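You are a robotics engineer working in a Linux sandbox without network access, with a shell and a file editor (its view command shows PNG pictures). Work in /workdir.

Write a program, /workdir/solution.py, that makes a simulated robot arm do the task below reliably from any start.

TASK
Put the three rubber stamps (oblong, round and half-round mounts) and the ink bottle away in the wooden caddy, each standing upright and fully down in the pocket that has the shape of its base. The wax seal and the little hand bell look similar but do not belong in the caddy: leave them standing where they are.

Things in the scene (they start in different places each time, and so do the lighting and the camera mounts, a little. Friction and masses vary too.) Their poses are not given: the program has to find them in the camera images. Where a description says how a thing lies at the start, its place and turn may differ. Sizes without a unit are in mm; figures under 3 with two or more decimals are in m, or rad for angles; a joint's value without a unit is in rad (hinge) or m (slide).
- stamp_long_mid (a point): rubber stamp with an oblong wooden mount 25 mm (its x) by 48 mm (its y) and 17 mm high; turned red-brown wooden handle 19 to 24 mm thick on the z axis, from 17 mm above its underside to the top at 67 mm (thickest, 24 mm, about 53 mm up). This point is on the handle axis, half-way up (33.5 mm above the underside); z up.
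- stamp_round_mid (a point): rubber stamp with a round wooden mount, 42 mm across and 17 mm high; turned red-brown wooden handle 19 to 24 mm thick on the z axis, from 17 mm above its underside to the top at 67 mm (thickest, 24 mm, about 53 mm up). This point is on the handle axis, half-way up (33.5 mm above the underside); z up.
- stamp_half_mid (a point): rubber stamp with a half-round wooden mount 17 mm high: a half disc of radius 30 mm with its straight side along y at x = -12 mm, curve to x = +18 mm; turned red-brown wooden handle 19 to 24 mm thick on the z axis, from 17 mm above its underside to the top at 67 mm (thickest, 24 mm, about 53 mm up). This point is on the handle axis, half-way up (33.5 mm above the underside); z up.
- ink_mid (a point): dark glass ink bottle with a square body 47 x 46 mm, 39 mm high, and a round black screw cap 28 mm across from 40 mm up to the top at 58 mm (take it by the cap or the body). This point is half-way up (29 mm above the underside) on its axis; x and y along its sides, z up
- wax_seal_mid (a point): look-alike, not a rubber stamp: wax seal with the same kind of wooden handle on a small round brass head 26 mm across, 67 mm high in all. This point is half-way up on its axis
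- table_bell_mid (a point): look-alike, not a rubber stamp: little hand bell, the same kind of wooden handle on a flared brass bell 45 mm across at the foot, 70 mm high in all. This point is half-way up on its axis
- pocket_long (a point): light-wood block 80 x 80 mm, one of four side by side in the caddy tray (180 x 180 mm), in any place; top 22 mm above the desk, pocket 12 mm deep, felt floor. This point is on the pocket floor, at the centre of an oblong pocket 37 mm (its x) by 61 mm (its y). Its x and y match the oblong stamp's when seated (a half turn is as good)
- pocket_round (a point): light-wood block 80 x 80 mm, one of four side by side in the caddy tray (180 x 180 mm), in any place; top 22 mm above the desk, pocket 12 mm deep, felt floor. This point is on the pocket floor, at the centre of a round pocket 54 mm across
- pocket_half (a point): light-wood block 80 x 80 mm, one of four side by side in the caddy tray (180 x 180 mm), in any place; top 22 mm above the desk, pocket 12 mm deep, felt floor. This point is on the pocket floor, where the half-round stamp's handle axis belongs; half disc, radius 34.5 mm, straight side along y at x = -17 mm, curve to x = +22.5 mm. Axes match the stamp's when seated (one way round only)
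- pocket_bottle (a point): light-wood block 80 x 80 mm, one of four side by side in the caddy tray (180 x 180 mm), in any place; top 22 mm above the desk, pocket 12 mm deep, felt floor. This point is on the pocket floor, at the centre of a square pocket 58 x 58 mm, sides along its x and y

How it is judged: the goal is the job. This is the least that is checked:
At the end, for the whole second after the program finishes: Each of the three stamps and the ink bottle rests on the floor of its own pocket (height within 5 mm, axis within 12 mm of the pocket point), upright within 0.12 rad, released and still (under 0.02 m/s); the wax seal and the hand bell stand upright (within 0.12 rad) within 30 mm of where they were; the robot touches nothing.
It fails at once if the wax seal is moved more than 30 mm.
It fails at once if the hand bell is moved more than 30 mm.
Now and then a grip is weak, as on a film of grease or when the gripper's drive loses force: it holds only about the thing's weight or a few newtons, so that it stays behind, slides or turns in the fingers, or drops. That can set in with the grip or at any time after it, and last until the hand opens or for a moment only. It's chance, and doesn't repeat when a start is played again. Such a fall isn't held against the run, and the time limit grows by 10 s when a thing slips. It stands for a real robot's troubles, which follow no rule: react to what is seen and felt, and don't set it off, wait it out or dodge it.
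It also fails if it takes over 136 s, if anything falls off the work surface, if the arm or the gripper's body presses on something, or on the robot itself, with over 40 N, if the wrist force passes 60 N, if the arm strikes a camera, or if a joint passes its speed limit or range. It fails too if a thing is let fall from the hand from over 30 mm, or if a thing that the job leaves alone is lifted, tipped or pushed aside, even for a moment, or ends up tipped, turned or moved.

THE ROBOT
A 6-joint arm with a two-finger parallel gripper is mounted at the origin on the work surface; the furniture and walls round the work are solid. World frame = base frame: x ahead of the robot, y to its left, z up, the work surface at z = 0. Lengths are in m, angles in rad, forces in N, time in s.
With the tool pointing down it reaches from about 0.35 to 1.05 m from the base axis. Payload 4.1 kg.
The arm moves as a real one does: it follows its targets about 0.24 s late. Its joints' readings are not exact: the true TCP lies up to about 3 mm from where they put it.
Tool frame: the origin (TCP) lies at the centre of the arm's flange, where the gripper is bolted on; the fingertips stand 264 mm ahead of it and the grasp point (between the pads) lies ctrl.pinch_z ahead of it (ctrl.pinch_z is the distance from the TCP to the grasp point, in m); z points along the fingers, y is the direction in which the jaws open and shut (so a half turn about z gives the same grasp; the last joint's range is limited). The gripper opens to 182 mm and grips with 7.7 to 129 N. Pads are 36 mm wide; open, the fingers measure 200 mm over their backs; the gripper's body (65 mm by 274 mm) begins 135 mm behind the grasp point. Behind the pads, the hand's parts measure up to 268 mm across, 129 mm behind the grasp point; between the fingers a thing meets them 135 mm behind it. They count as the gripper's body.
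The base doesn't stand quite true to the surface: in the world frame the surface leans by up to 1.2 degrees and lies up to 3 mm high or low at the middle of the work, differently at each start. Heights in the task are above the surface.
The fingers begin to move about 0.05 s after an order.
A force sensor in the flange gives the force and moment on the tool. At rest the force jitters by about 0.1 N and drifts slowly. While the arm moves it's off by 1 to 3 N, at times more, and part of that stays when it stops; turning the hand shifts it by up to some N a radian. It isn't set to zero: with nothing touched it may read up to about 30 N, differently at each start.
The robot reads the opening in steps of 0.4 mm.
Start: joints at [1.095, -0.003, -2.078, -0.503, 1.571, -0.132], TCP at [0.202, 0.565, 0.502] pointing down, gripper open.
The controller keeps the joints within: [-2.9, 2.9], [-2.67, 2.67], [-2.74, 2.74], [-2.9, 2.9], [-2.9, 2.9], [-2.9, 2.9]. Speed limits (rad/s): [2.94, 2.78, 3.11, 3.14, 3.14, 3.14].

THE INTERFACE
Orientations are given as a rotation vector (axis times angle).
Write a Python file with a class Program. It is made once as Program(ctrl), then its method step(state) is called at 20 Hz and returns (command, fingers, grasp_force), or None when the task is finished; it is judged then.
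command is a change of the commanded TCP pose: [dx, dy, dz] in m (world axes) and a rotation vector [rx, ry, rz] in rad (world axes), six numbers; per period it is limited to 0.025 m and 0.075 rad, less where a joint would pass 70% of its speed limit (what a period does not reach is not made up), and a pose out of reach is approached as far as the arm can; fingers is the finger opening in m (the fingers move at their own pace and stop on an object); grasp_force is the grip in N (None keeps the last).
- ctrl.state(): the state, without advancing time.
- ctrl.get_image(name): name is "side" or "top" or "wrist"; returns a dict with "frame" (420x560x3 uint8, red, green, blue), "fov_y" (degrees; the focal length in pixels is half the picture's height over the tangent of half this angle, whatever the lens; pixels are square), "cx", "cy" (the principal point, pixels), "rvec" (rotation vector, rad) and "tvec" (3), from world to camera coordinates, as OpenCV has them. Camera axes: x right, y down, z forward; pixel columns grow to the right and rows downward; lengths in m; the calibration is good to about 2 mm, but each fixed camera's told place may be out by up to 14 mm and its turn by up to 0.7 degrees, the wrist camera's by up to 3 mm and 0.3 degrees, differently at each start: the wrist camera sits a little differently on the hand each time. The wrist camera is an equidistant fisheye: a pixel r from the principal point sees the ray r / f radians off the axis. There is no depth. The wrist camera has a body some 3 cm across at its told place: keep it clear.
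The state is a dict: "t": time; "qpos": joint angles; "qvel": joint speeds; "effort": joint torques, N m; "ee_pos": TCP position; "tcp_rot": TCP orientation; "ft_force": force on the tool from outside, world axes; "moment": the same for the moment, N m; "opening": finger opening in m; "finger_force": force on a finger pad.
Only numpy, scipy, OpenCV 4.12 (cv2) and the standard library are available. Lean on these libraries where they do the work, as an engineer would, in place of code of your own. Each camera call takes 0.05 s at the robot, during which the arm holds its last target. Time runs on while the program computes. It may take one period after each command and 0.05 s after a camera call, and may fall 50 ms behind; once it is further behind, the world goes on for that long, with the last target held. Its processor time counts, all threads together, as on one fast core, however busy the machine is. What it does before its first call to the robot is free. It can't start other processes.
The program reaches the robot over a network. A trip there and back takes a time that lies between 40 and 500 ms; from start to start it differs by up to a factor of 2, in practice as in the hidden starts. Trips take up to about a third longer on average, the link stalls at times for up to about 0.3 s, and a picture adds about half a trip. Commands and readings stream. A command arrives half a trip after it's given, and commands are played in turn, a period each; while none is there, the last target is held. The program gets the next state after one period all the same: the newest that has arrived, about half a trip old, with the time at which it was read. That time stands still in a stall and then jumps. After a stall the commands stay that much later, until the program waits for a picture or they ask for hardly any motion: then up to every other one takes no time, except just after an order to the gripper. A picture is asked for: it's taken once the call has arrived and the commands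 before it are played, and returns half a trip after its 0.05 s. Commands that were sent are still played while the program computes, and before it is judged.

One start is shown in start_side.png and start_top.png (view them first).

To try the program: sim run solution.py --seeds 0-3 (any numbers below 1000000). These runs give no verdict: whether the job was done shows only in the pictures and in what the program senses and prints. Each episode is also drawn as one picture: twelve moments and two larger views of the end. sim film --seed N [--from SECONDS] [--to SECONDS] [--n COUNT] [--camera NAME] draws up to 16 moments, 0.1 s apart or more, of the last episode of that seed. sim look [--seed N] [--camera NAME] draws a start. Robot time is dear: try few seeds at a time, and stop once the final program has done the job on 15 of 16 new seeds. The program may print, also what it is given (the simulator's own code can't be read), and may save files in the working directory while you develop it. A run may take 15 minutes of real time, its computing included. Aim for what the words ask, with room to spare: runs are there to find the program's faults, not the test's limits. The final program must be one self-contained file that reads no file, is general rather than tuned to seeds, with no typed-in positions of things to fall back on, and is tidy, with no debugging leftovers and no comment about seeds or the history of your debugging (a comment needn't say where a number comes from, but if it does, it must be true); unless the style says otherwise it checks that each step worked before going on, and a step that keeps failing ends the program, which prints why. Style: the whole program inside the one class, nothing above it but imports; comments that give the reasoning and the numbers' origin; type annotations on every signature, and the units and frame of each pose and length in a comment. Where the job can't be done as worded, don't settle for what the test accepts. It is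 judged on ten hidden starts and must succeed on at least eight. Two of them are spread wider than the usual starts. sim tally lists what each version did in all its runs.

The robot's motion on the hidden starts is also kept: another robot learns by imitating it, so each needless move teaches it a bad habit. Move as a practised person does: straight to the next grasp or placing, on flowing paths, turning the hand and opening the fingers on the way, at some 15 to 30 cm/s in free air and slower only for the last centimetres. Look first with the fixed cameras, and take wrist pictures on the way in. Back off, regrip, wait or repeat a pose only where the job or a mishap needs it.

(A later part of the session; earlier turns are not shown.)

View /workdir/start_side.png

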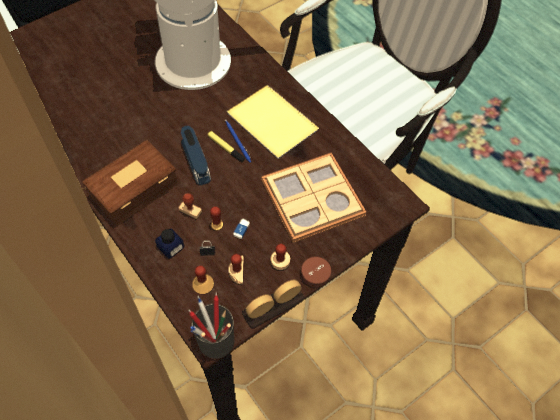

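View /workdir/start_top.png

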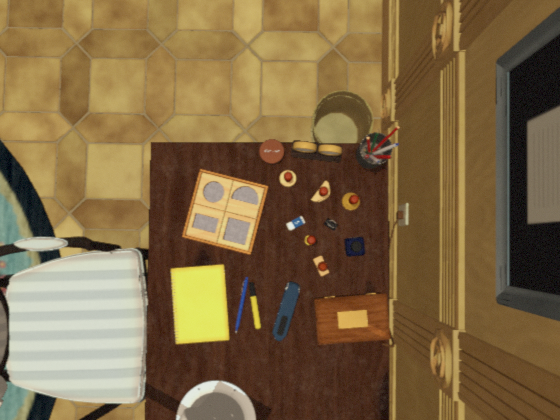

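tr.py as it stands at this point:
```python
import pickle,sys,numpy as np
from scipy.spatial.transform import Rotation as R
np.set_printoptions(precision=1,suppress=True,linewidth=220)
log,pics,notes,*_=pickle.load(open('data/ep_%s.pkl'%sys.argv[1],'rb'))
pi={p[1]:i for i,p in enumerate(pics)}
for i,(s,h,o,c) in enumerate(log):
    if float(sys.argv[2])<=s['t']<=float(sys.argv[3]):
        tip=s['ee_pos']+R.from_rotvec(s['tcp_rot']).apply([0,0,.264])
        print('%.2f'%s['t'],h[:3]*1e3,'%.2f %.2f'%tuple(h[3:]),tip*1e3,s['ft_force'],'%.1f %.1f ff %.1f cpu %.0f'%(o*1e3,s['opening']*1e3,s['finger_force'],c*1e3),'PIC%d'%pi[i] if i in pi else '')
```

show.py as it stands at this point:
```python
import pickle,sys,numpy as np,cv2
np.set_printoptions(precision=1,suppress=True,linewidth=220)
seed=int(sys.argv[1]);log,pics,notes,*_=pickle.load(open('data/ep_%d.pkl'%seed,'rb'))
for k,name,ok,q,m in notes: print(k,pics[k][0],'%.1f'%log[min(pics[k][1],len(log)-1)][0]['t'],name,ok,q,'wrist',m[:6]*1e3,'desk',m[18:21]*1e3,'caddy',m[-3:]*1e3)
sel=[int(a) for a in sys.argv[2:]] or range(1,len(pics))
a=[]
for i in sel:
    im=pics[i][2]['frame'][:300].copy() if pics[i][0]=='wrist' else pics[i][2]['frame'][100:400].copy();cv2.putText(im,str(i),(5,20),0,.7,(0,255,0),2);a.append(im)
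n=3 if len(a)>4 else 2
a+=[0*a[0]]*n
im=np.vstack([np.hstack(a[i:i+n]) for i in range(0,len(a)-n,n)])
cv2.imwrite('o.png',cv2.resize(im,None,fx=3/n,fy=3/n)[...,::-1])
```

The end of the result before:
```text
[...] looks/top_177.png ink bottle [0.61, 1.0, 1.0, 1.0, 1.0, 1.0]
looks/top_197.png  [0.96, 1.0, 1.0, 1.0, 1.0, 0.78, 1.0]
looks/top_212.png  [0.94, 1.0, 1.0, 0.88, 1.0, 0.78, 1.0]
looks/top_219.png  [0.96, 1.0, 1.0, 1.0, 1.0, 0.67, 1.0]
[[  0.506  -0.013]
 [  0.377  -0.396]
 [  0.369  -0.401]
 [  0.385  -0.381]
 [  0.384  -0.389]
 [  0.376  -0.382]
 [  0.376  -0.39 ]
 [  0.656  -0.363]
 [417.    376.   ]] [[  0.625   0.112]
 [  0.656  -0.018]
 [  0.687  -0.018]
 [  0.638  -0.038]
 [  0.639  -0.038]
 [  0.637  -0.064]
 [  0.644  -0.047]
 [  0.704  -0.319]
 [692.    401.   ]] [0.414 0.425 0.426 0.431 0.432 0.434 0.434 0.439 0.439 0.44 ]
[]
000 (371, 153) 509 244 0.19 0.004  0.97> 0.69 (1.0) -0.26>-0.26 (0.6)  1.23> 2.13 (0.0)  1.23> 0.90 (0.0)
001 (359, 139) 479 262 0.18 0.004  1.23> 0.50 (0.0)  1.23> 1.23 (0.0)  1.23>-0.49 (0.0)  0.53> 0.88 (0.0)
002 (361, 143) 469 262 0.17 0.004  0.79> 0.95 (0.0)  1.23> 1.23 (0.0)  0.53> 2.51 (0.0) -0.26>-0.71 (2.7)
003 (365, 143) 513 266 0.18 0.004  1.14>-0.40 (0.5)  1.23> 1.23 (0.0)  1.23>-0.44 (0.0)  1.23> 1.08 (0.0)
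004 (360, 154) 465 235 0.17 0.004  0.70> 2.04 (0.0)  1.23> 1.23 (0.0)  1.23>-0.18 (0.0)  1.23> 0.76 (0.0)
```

```bash
cd /workdir && export OMP_NUM_THREADS=1 OPENBLAS_NUM_THREADS=1; for s in $(seq 220 399); do f=$(sim look --seed $s --camera top | sed 's/picture: //'); mv $f looks/top_$s.png; done; python3 t_looks.py
```

View /workdir/sheet3.png

```text
looks/top_115.png  [0.72, 0.93, 1.0, 1.0, 1.0, 1.0, 1.0]
looks/top_121.png  [0.94, 1.0, 0.94, 1.0, 1.0, 0.72, 1.0]
looks/top_146.png  [0.96, 0.73, 1.0, 0.88, 1.0, 0.64, 1.0]
looks/top_177.png ink bottle [0.61, 1.0, 1.0, 1.0, 1.0, 1.0]
looks/top_197.png  [0.96, 1.0, 1.0, 1.0, 1.0, 0.78, 1.0]
looks/top_212.png  [0.94, 1.0, 1.0, 0.88, 1.0, 0.78, 1.0]
looks/top_219.png  [0.96, 1.0, 1.0, 1.0, 1.0, 0.67, 1.0]
looks/top_220.png  [0.94, 1.0, 1.0, 0.94, 1.0, 0.71, 1.0]
looks/top_231.png  [0.96, 0.93, 1.0, 1.0, 1.0, 0.67, 1.0]
looks/top_262.png  [0.96, 1.0, 0.93, 1.0, 1.0, 0.71, 1.0]
looks/top_273.png  [0.96, 0.88, 1.0, 1.0, 1.0, 0.71, 1.0]
looks/top_274.png  [0.68, 0.93, 1.0, 0.94, 1.0, 0.83, 0.94]
looks/top_352.png  [0.94, 0.87, 1.0, 1.0, 1.0, 0.71, 1.0]
[[  0.506  -0.017]
 [  0.377  -0.396]
 [  0.369  -0.401]
 [  0.374  -0.388]
 [  0.379  -0.389]
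 [  0.373  -0.389]
 [  0.376  -0.39 ]
 [  0.655  -0.373]
 [377.    376.   ]] [[   0.637    0.12 ]
 [   0.685   -0.006]
 [   0.687    0.007]
 [   0.679   -0.034]
 [   0.639   -0.031]
 [   0.692    0.023]
 [   0.644   -0.047]
 [   0.705   -0.317]
 [1402.     559.   ]] [0.414 0.42  0.422 0.423 0.425 0.426 0.426 0.426 0.428 0.43 ]
[('240', [958, 463]), ('261', [1389, 552]), ('334', [1402, 559])]
```

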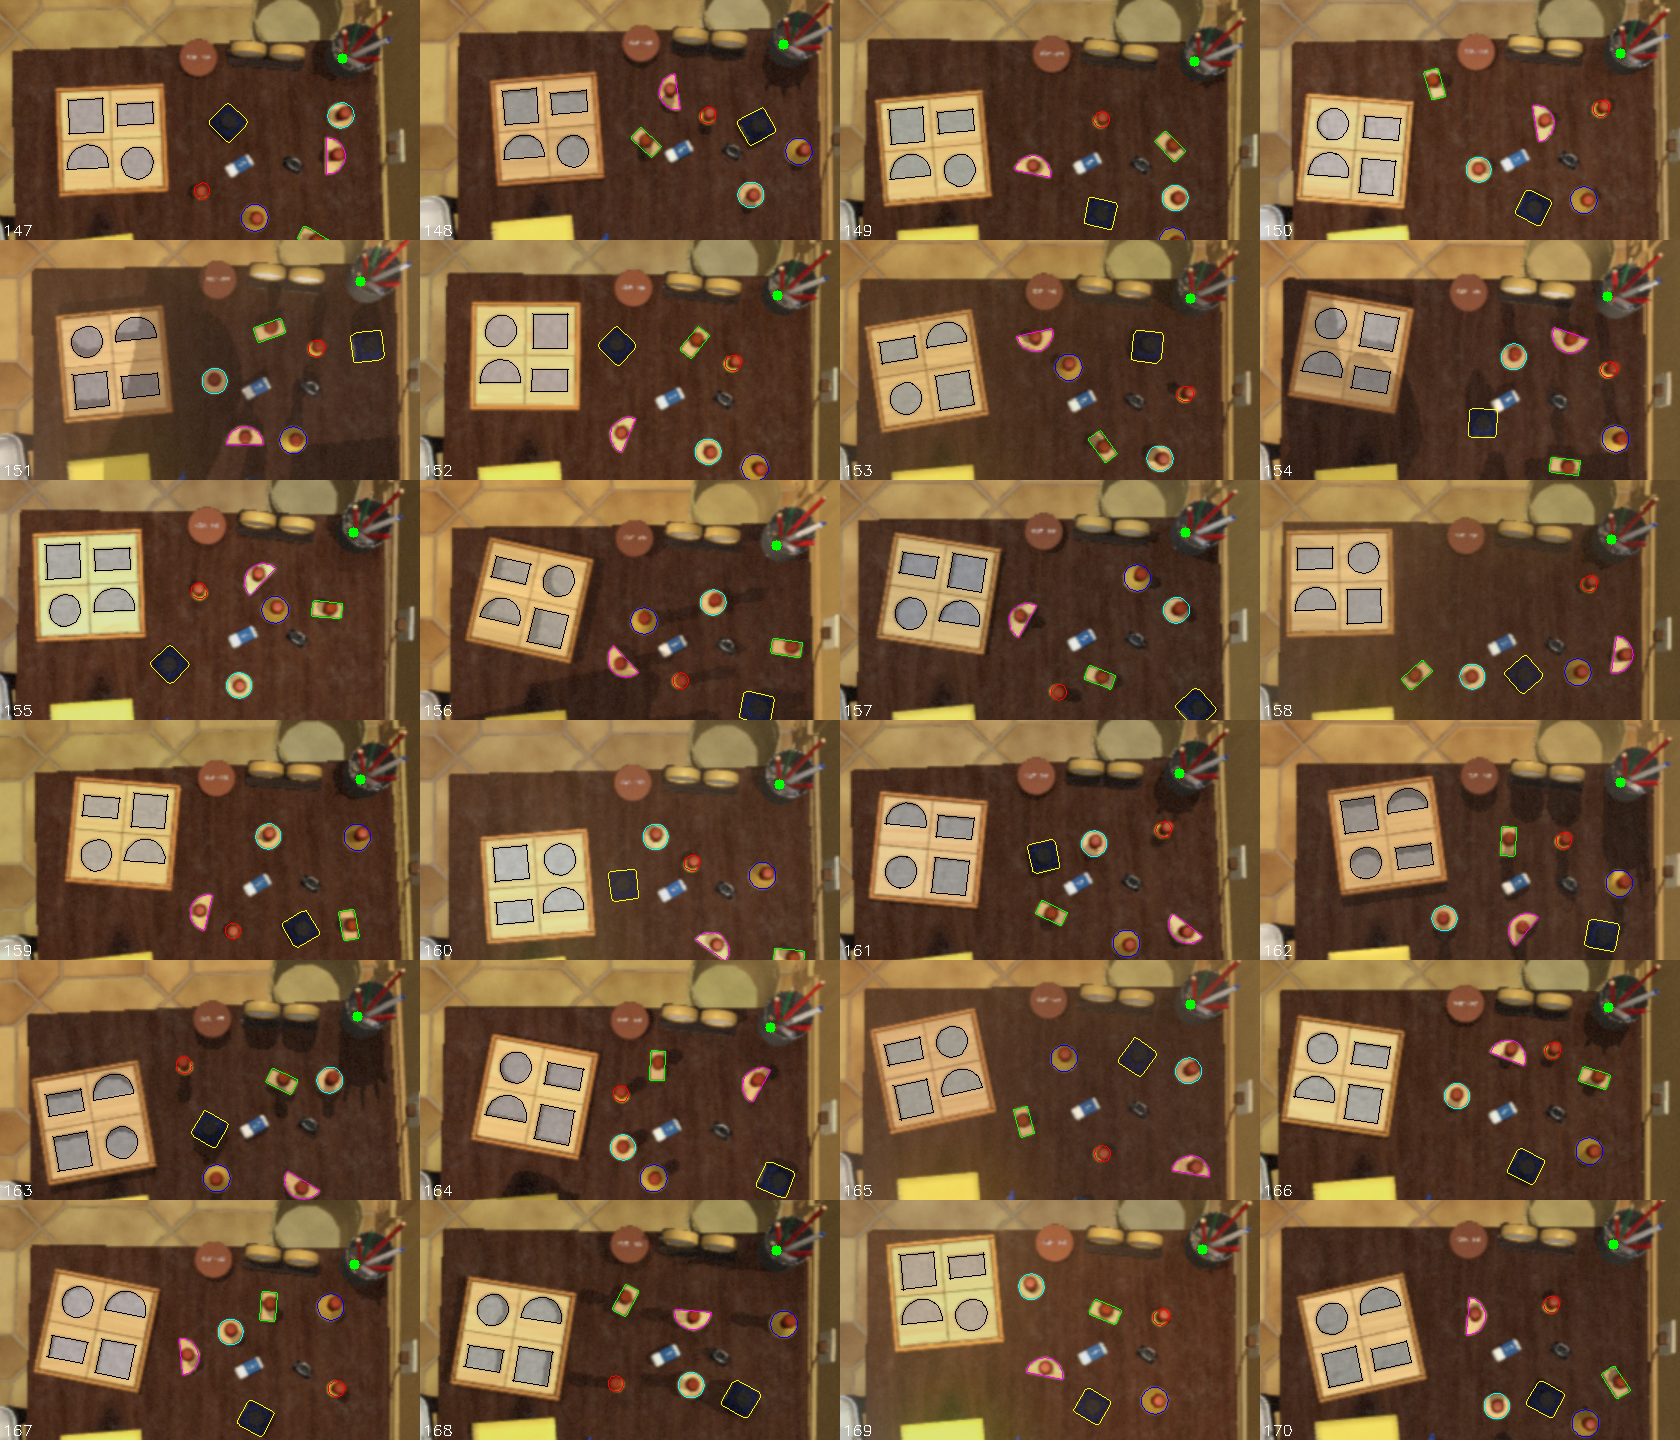

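```bash
cd /workdir && export OMP_NUM_THREADS=1 OPENBLAS_NUM_THREADS=1; python3 tr.py 33 12.8 14 | cut -c1-130; echo; python3 tr.py 36 7.0 8.9 | cut -c1-130;  python3 tr.py 36 9 14.1 | awk 'NR%6==0|| /PIC/' | cut -c1-130; python3 tr.py 36 13.7 14.1 | cut -c1-130; echo;  python3 tr.py 35 23.8 25 | cut -c1-130; python3 tr.py 35 33.3 35.3 | cut -c1-130; python3 show.py 35 13 14 15 16 17 18 > /dev/null
```

View /workdir/o.png

```text
12.83 [553.4  93.1 117.7] -0.50 0.00 [520.1  -0.7 120.5] [3.5 0.5 3.6] 0.0 22.6 ff 16.0 cpu 0 
12.88 [556.7 101.8 113.6] -0.50 0.00 [524.7  12.2 120.5] [3.2 0.6 5. ] 0.0 22.6 ff 16.0 cpu 1 
12.93 [559.2 108.6 108.6] -0.50 0.00 [529.5  25.2 120.4] [ 4.1 -0.4  3.3] 0.0 22.6 ff 16.0 cpu 0 
12.98 [561.2 113.7 102.7] -0.50 0.00 [534.3  38.  120.2] [3.9 0.5 4.5] 0.0 22.6 ff 16.0 cpu 0 
13.03 [562.6 117.4  95.9] -0.51 0.00 [538.7  50.6 119.2] [ 3.6 -0.7  5.1] 0.0 22.6 ff 16.0 cpu 1 
13.08 [563.5 119.8  88. ] -0.51 0.00 [542.1  62.6 117. ] [ 3.1 -1.2  3.9] 0.0 22.6 ff 16.0 cpu 0 
13.13 [563.8 120.6  80.1] -0.51 0.00 [545.1  73.4 113.9] [ 2.8 -0.9  4. ] 0.0 22.6 ff 16.0 cpu 0 
13.18 [563.8 120.7  73.5] -0.51 0.00 [548.6  82.9 110.5] [4.6 0.4 5.6] 0.0 22.6 ff 16.0 cpu 0 
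13.23 [563.8 120.7  68.1] -0.51 0.00 [551.7  90.9 106.4] [3.2 0.6 3.2] 0.0 22.6 ff 16.0 cpu 0 
13.28 [563.8 120.7  63.6] -0.51 0.00 [554.1  97.5 101.2] [4.  0.6 4.1] 0.0 22.6 ff 16.0 cpu 1 
13.33 [563.8 120.6  64.6] -0.51 0.00 [556.  102.5  95.3] [4.1 0.4 5.7] 0.0 27.6 ff 0.0 cpu 27 PIC9
13.51 [563.7 120.6  66.7] -0.50 0.00 [563.  111.   76.3] [10.3 -3.3 48.5] 0.0 33.7 ff 22.7 cpu 0 

7.03 [543.   79.7  66. ] 1.14 0.00 [549.7  76.8  70. ] [-4.4  0.1 -2.7] 0.0 21.8 ff 16.0 cpu 0 
7.08 [541.2  79.   66. ] 1.14 0.00 [550.4  77.9  68.7] [-3.8 -0.5 -2.5] 0.0 21.8 ff 16.0 cpu 0 
7.13 [541.2  79.   66. ] 1.14 0.00 [551.3  79.   68.6] [-4.7 -0.4 -2.5] 0.0 21.8 ff 16.0 cpu 0 
7.18 [541.2  79.   66. ] 1.14 0.00 [552.3  79.8  69.3] [-2.7  0.5 -1. ] 0.0 21.8 ff 16.0 cpu 1 
7.23 [541.2  79.   66. ] 1.14 0.00 [551.6  80.1  69. ] [-3.1 -0.3 -1. ] 0.0 21.8 ff 16.0 cpu 0 
7.28 [541.2  79.   66. ] 1.14 0.00 [549.1  80.1  67.4] [-3.6 -0.4 -2.3] 0.0 21.8 ff 16.0 cpu 0 
7.33 [541.2  79.   66. ] 1.14 0.00 [546.1  80.1  65.9] [-3.7 -0.4 -3. ] 0.0 21.8 ff 16.0 cpu 0 
7.38 [541.2  79.   64.6] 1.14 0.00 [543.7  80.1  65.1] [-3.7 -0.3 -2.7] 0.0 21.8 ff 16.0 cpu 0 
7.43 [541.   79.   61.9] 1.14 0.00 [542.4  80.1  65.1] [-3.7 -0.5 -2.3] 0.0 21.8 ff 16.0 cpu 0 
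7.48 [540.8  79.   58.9] 1.14 0.00 [541.8  80.1  65.4] [-3.3 -0.4 -2.2] 0.0 21.8 ff 16.0 cpu 0 
7.53 [540.6  78.9  56. ] 1.14 0.00 [541.8  80.1  65.9] [-3.4 -0.4 -2.2] 0.0 21.8 ff 16.0 cpu 0 
7.58 [540.4  78.9  53.1] 1.14 0.00 [541.9  80.1  66.3] [-3.5 -0.3 -1.7] 0.0 21.8 ff 16.0 cpu 0 
7.63 [540.2  78.9  50.3] 1.14 0.00 [542.2  80.1  66.6] [-3.7  0.3 -2.4] 0.0 21.8 ff 16.0 cpu 0 
7.68 [540.   78.9  47.9] 1.14 0.00 [542.8  80.1  67. ] [-3.6  0.  -1.6] 0.0 21.8 ff 16.0 cpu 0 
7.73 [539.9  78.9  46. ] 1.14 0.00 [543.5  80.1  66.9] [-3.9  0.3 -0.6] 0.0 21.8 ff 16.0 cpu 0 
7.78 [539.8  78.9  44.4] 1.14 0.00 [543.6  80.1  65.4] [-3.7 -0.  -1.5] 0.0 21.8 ff 16.0 cpu 0 
7.83 [539.7  78.9  43. ] 1.14 0.00 [543.1  80.1  62.5] [-3.3  0.5 -1.2] 0.0 21.8 ff 16.0 cpu 0 
7.88 [539.7  78.9  42. ] 1.14 0.00 [542.3  80.1  59. ] [-3.9  0.1 -1.7] 0.0 21.8 ff 16.0 cpu 0 
7.93 [539.7  78.9  42. ] 1.14 0.00 [541.4  80.1  55.4] [-4.1 -0.3 -3. ] 0.0 21.8 ff 16.0 cpu 0 
7.98 [539.7  78.9  52.5] 1.14 0.00 [541.1  80.2  52.5] [-0.4  3.5 13.9] 0.0 21.8 ff 15.5 cpu 0 
8.03 [539.7  78.9  53.7] 1.14 0.00 [542.9  80.2  51.4] [ 0.8  3.2 19.3] 0.0 21.8 ff 15.5 cpu 1 
8.08 [539.7  78.9  56.3] 1.14 0.00 [544.1  80.2  50.5] [ 1.5  3.2 25.1] 0.0 22.2 ff 16.1 cpu 0 
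8.13 [539.7  78.9  60.3] 1.14 0.00 [545.   80.3  49.8] [ 3.2  3.2 30.3] 0.0 22.2 ff 16.8 cpu 0 
8.18 [539.7  78.9  65.3] 1.14 0.00 [545.1  80.5  49.5] [ 3.2  2.9 30.4] 0.0 22.2 ff 16.8 cpu 0 
8.23 [539.7  78.9  69.6] 1.14 0.00 [545.   80.5  49.7] [-0.1  1.9 17.8] 0.0 22.2 ff 16.4 cpu 0 
8.28 [539.7  78.9  73.2] 1.14 0.00 [544.1  80.4  50.3] [ 4.6  0.3 10.2] 0.0 22.2 ff 16.1 cpu 0 
8.33 [539.7  78.9  76.2] 1.14 0.00 [542.3  80.4  51. ] [-2.1  0.8 -0.3] 0.0 22.2 ff 16.2 cpu 0 
8.38 [539.7  78.9  78.7] 1.14 0.00 [540.1  80.4  52.1] [-3.2 -0.8 -2.5] 0.0 22.2 ff 16.2 cpu 0 
8.43 [539.7  78.9  80.7] 1.14 0.00 [538.3  80.4  54.4] [-2.8 -0.8 -2.9] 0.0 22.2 ff 16.2 cpu 0 
8.48 [539.7  78.9  82.5] 1.14 0.00 [537.   80.4  57.7] [-2.9 -0.1 -3.2] 0.0 22.2 ff 16.2 cpu 0 
8.53 [539.7  78.9  82.5] 1.14 0.00 [535.9  80.4  61.5] [-3.5  0.1 -1.7] 0.0 22.2 ff 16.2 cpu 0 
8.58 [539.7  78.9  82.5] 1.14 0.00 [535.   80.4  65.2] [-3.8 -0.1 -1.6] 0.0 22.2 ff 16.2 cpu 0 
8.63 [539.7  78.9  82.5] 1.14 0.00 [534.9  80.4  69. ] [-4.2  0.2 -2.2] 0.0 22.2 ff 16.2 cpu 0 
8.68 [539.7  78.9  82.5] 1.14 0.00 [535.8  80.4  72.9] [-4.7  0.2 -1.4] 0.0 22.2 ff 16.2 cpu 0 
8.73 [539.7  78.9  82.5] 1.14 0.00 [537.2  80.4  76.5] [-3.5 -0.3 -2. ] 0.0 22.2 ff 16.2 cpu 0 
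8.78 [539.7  78.9  82.5] 1.14 0.00 [538.4  80.4  79.2] [-3.8 -0.4 -1.5] 0.0 22.2 ff 16.2 cpu 0 
8.83 [540.5  79.   83.7] 1.14 0.00 [539.1  80.4  80.9] [-3.4 -0.4 -1.5] 0.0 22.2 ff 16.2 cpu 244 PIC6
9.47 [545.3  74.5 120.1] 1.14 0.00 [539.9  80.4  84. ] [-4.4 -0.4 -2.5] 0.0 22.2 ff 16.2 cpu 0 
9.77 [542.1  20.4 143.7] 1.14 0.00 [545.   77.9 113.4] [-3.6  1.4 -2. ] 0.0 22.2 ff 16.2 cpu 0 
10.07 [535.6 -61.4 142.2] 1.14 0.00 [545.2  34.2 142.4] [-3.2  0.3 -2.2] 0.0 22.2 ff 16.2 cpu 0 
10.37 [ 533.2 -104.6  112.5] 1.14 0.00 [543.5 -44.1 149.1] [-3.9  0.4 -1.5] 0.0 22.2 ff 16.2 cpu 1 
10.67 [ 533.1 -106.5   60.6] 1.14 0.00 [541.2 -96.9 127.4] [-3.9 -1.4 -1.1] 0.0 22.2 ff 16.2 cpu 0 
10.97 [ 533.1 -106.5   41. ] 1.14 0.00 [ 539.4 -105.9   76.7] [-3.9 -0.7 -2.7] 0.0 22.2 ff 16.2 cpu 0 
11.27 [ 533.1 -106.5   41. ] 1.14 0.00 [ 537.1 -106.1   49.3] [-3.5 -0.5 -1.9] 0.0 22.2 ff 16.2 cpu 0 
11.57 [ 533.1 -106.5   41. ] 1.14 0.00 [ 534.4 -106.    43.1] [-3.7 -0.5 -1.8] 0.0 22.2 ff 16.2 cpu 0 
11.87 [ 533.1 -106.5   35.2] 1.14 0.00 [ 533.8 -105.9   41.8] [-3.5  0.1 -0.9] 0.0 22.2 ff 16.2 cpu 0 
12.17 [ 533.1 -106.5   29.6] 1.14 0.00 [ 533.2 -106.2   36.7] [-3.8 -0.1 -2. ] 0.0 22.2 ff 16.2 cpu 0 
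12.47 [ 533.1 -106.5   29. ] 1.14 0.00 [ 533.5 -106.3   33.3] [-3.5 -0.3 -1.8] 0.0 22.2 ff 16.2 cpu 0 

23.80 [547.9  85.8 111.9] -1.05 0.00 [531.5  -5.9 126.4] [-6.1  3.4 -2. ] 0.0 22.6 ff 16.0 cpu 0 
23.85 [548.9  91.2 105.9] -1.06 0.00 [533.7   7.  126.2] [-3.5  3.6 -2. ] 0.0 22.6 ff 16.0 cpu 0 
23.90 [549.6  95.1  99. ] -1.06 0.00 [535.9  19.8 125.6] [-5.1  3.3 -0.2] 0.0 22.6 ff 16.0 cpu 0 
23.95 [550.   97.4  91. ] -1.07 0.00 [537.4  32.2 124. ] [-5.2  3.3  1.2] 0.0 22.6 ff 16.0 cpu 1 
24.00 [550.2  98.2  83.2] -1.08 0.00 [538.5  43.9 121.5] [-6.7  3.7 -0.3] 0.0 22.6 ff 16.0 cpu 0 
24.05 [550.2  98.3  76.7] -1.08 0.00 [540.4  54.5 118.8] [-4.9  4.6  0.2] 0.0 22.6 ff 16.0 cpu 0 
24.10 [550.2  98.3  71.3] -1.08 0.00 [542.1  63.6 115.2] [-4.5  4.3  0. ] 0.0 22.6 ff 16.0 cpu 0 
24.16 [550.2  98.3  66.9] -1.08 0.00 [543.8  72.4 109.8] [-5.   4.7 -1.3] 0.0 22.6 ff 16.0 cpu 0 
24.20 [550.2  98.3  68.2] -1.08 0.00 [544.8  77.5 105.3] [-5.9  5.6 -1.4] 0.0 23.4 ff 0.0 cpu 32 PIC13
24.43 [550.1  98.3  71.1] -1.07 0.00 [552.4  89.9  80.2] [-3.8  3.5 -0.6] 0.0 34.1 ff 0.0 cpu 0 
24.48 [550.1  98.3  75.6] -1.07 0.00 [552.4  90.7  76.8] [-4.3  3.9 -0.5] 0.0 34.1 ff 0.0 cpu 1 
24.52 [550.1  98.4  80.5] -1.07 0.00 [552.   91.8  73.6] [-4.9  3.7 -0.5] 0.0 32.9 ff 0.0 cpu 0 
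24.57 [550.1  98.4  84.5] -1.07 0.00 [551.4  93.   71.5] [-4.9  4.1 -1.1] 0.0 25.7 ff 0.0 cpu 0 
24.62 [550.1  98.4  87.2] -1.06 0.00 [550.9  94.2  70.4] [-5.2  3.8 -1.1] 0.0 14.9 ff 0.0 cpu 0 
24.68 [550.1  98.4  88.9] -1.06 0.00 [550.6  95.3  70.3] [-4.6  4.5 -0.1] 0.0 5.4 ff 0.0 cpu 0 
24.73 [550.1  98.4  90. ] -1.06 0.00 [550.6  96.2  70.7] [-4.9  4.1 -1.3] 0.0 1.9 ff 0.0 cpu 0 
24.77 [550.1  98.4  90.5] -1.06 0.00 [550.3  97.   72.1] [-3.6  4.4 -1.1] 0.0 0.8 ff 0.0 cpu 0 
24.82 [550.1  98.4  91.5] -1.06 0.00 [548.6  97.4  73.9] [-4.7  4.3 -1.8] 52.0 0.4 ff 0.0 cpu 0 
24.88 [550.1  98.4  93.5] -1.06 0.00 [547.3  97.8  76.6] [-4.9  4.7 -1.4] 52.0 0.4 ff 0.0 cpu 0 
24.93 [550.1  98.4  95.3] -1.06 0.00 [546.4  98.1  79.6] [-4.7  4.3 -0.4] 52.0 0.4 ff 0.0 cpu 0 
24.98 [550.1  98.4  96.8] -1.06 0.00 [546.2  98.3  82.5] [-5.3  4.2 -0.9] 52.0 1.5 ff 0.0 cpu 0 
33.33 [550.8 167.2  30.9] 0.21 0.40 [550.1 165.7  35.9] [-7.8  0.7 -1.9] 42.0 42.1 ff 0.0 cpu 0 
33.38 [551.1 167.3  30.4] 0.21 0.40 [550.3 165.7  35.4] [-8.1  0.4 -1.7] 42.0 42.1 ff 0.0 cpu 0 
33.42 [551.3 167.3  29.8] 0.21 0.40 [550.5 165.7  34.8] [-7.9  0.1 -1.4] 42.0 42.1 ff 0.0 cpu 0 
33.48 [551.5 167.4  29.3] 0.21 0.40 [550.7 165.8  34.2] [-7.7  0.2 -1.6] 42.0 42.1 ff 0.0 cpu 0 
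33.52 [551.7 167.4  28.8] 0.21 0.40 [551.  165.8  33.7] [-8.   0.4 -1.9] 42.0 42.1 ff 0.0 cpu 0 
33.58 [552.  167.5  28.2] 0.21 0.40 [551.2 165.8  33. ] [-8.1  0.5 -2. ] 42.0 42.1 ff 0.0 cpu 0 
33.62 [552.2 167.5  27.7] 0.21 0.40 [551.4 165.9  32.6] [-7.9  0.5 -2.3] 42.0 42.1 ff 0.0 cpu 0 
33.67 [552.4 167.6  27.1] 0.21 0.40 [551.7 165.9  32.1] [-9.3 -0.6  0. ] 42.0 42.1 ff 1.3 cpu 1 
33.73 [552.4 167.6  31.7] 0.21 0.40 [551.9 166.3  31.7] [-13.8  -5.7   6.8] 42.0 42.1 ff 4.6 cpu 0 
33.77 [552.4 167.6  33. ] 0.21 0.40 [552.1 166.5  31.5] [-16.9  -9.2  12. ] 52.0 42.1 ff 7.0 cpu 0 
33.83 [552.4 167.6  36.1] 0.21 0.40 [552.2 166.6  31.3] [-22.7 -11.6  18.8] 52.0 42.1 ff 10.6 cpu 0 
33.88 [552.4 167.6  40.8] 0.21 0.40 [552.4 166.6  31.1] [-28.9 -11.   26.5] 52.0 42.1 ff 14.3 cpu 0 
Traceback (most recent call last):
  File "/workdir/show.py", line 8, in <module>
    im=pics[i][2]['frame'][:300].copy() if pics[i][0]=='wrist' else pics[i][2]['frame'][100:400].copy();cv2.putText(im,str(i),(5,20),0,.7,(0,255,0),2);a.append(im)
                                           ~~~~^^^
IndexError: list index out of range
```

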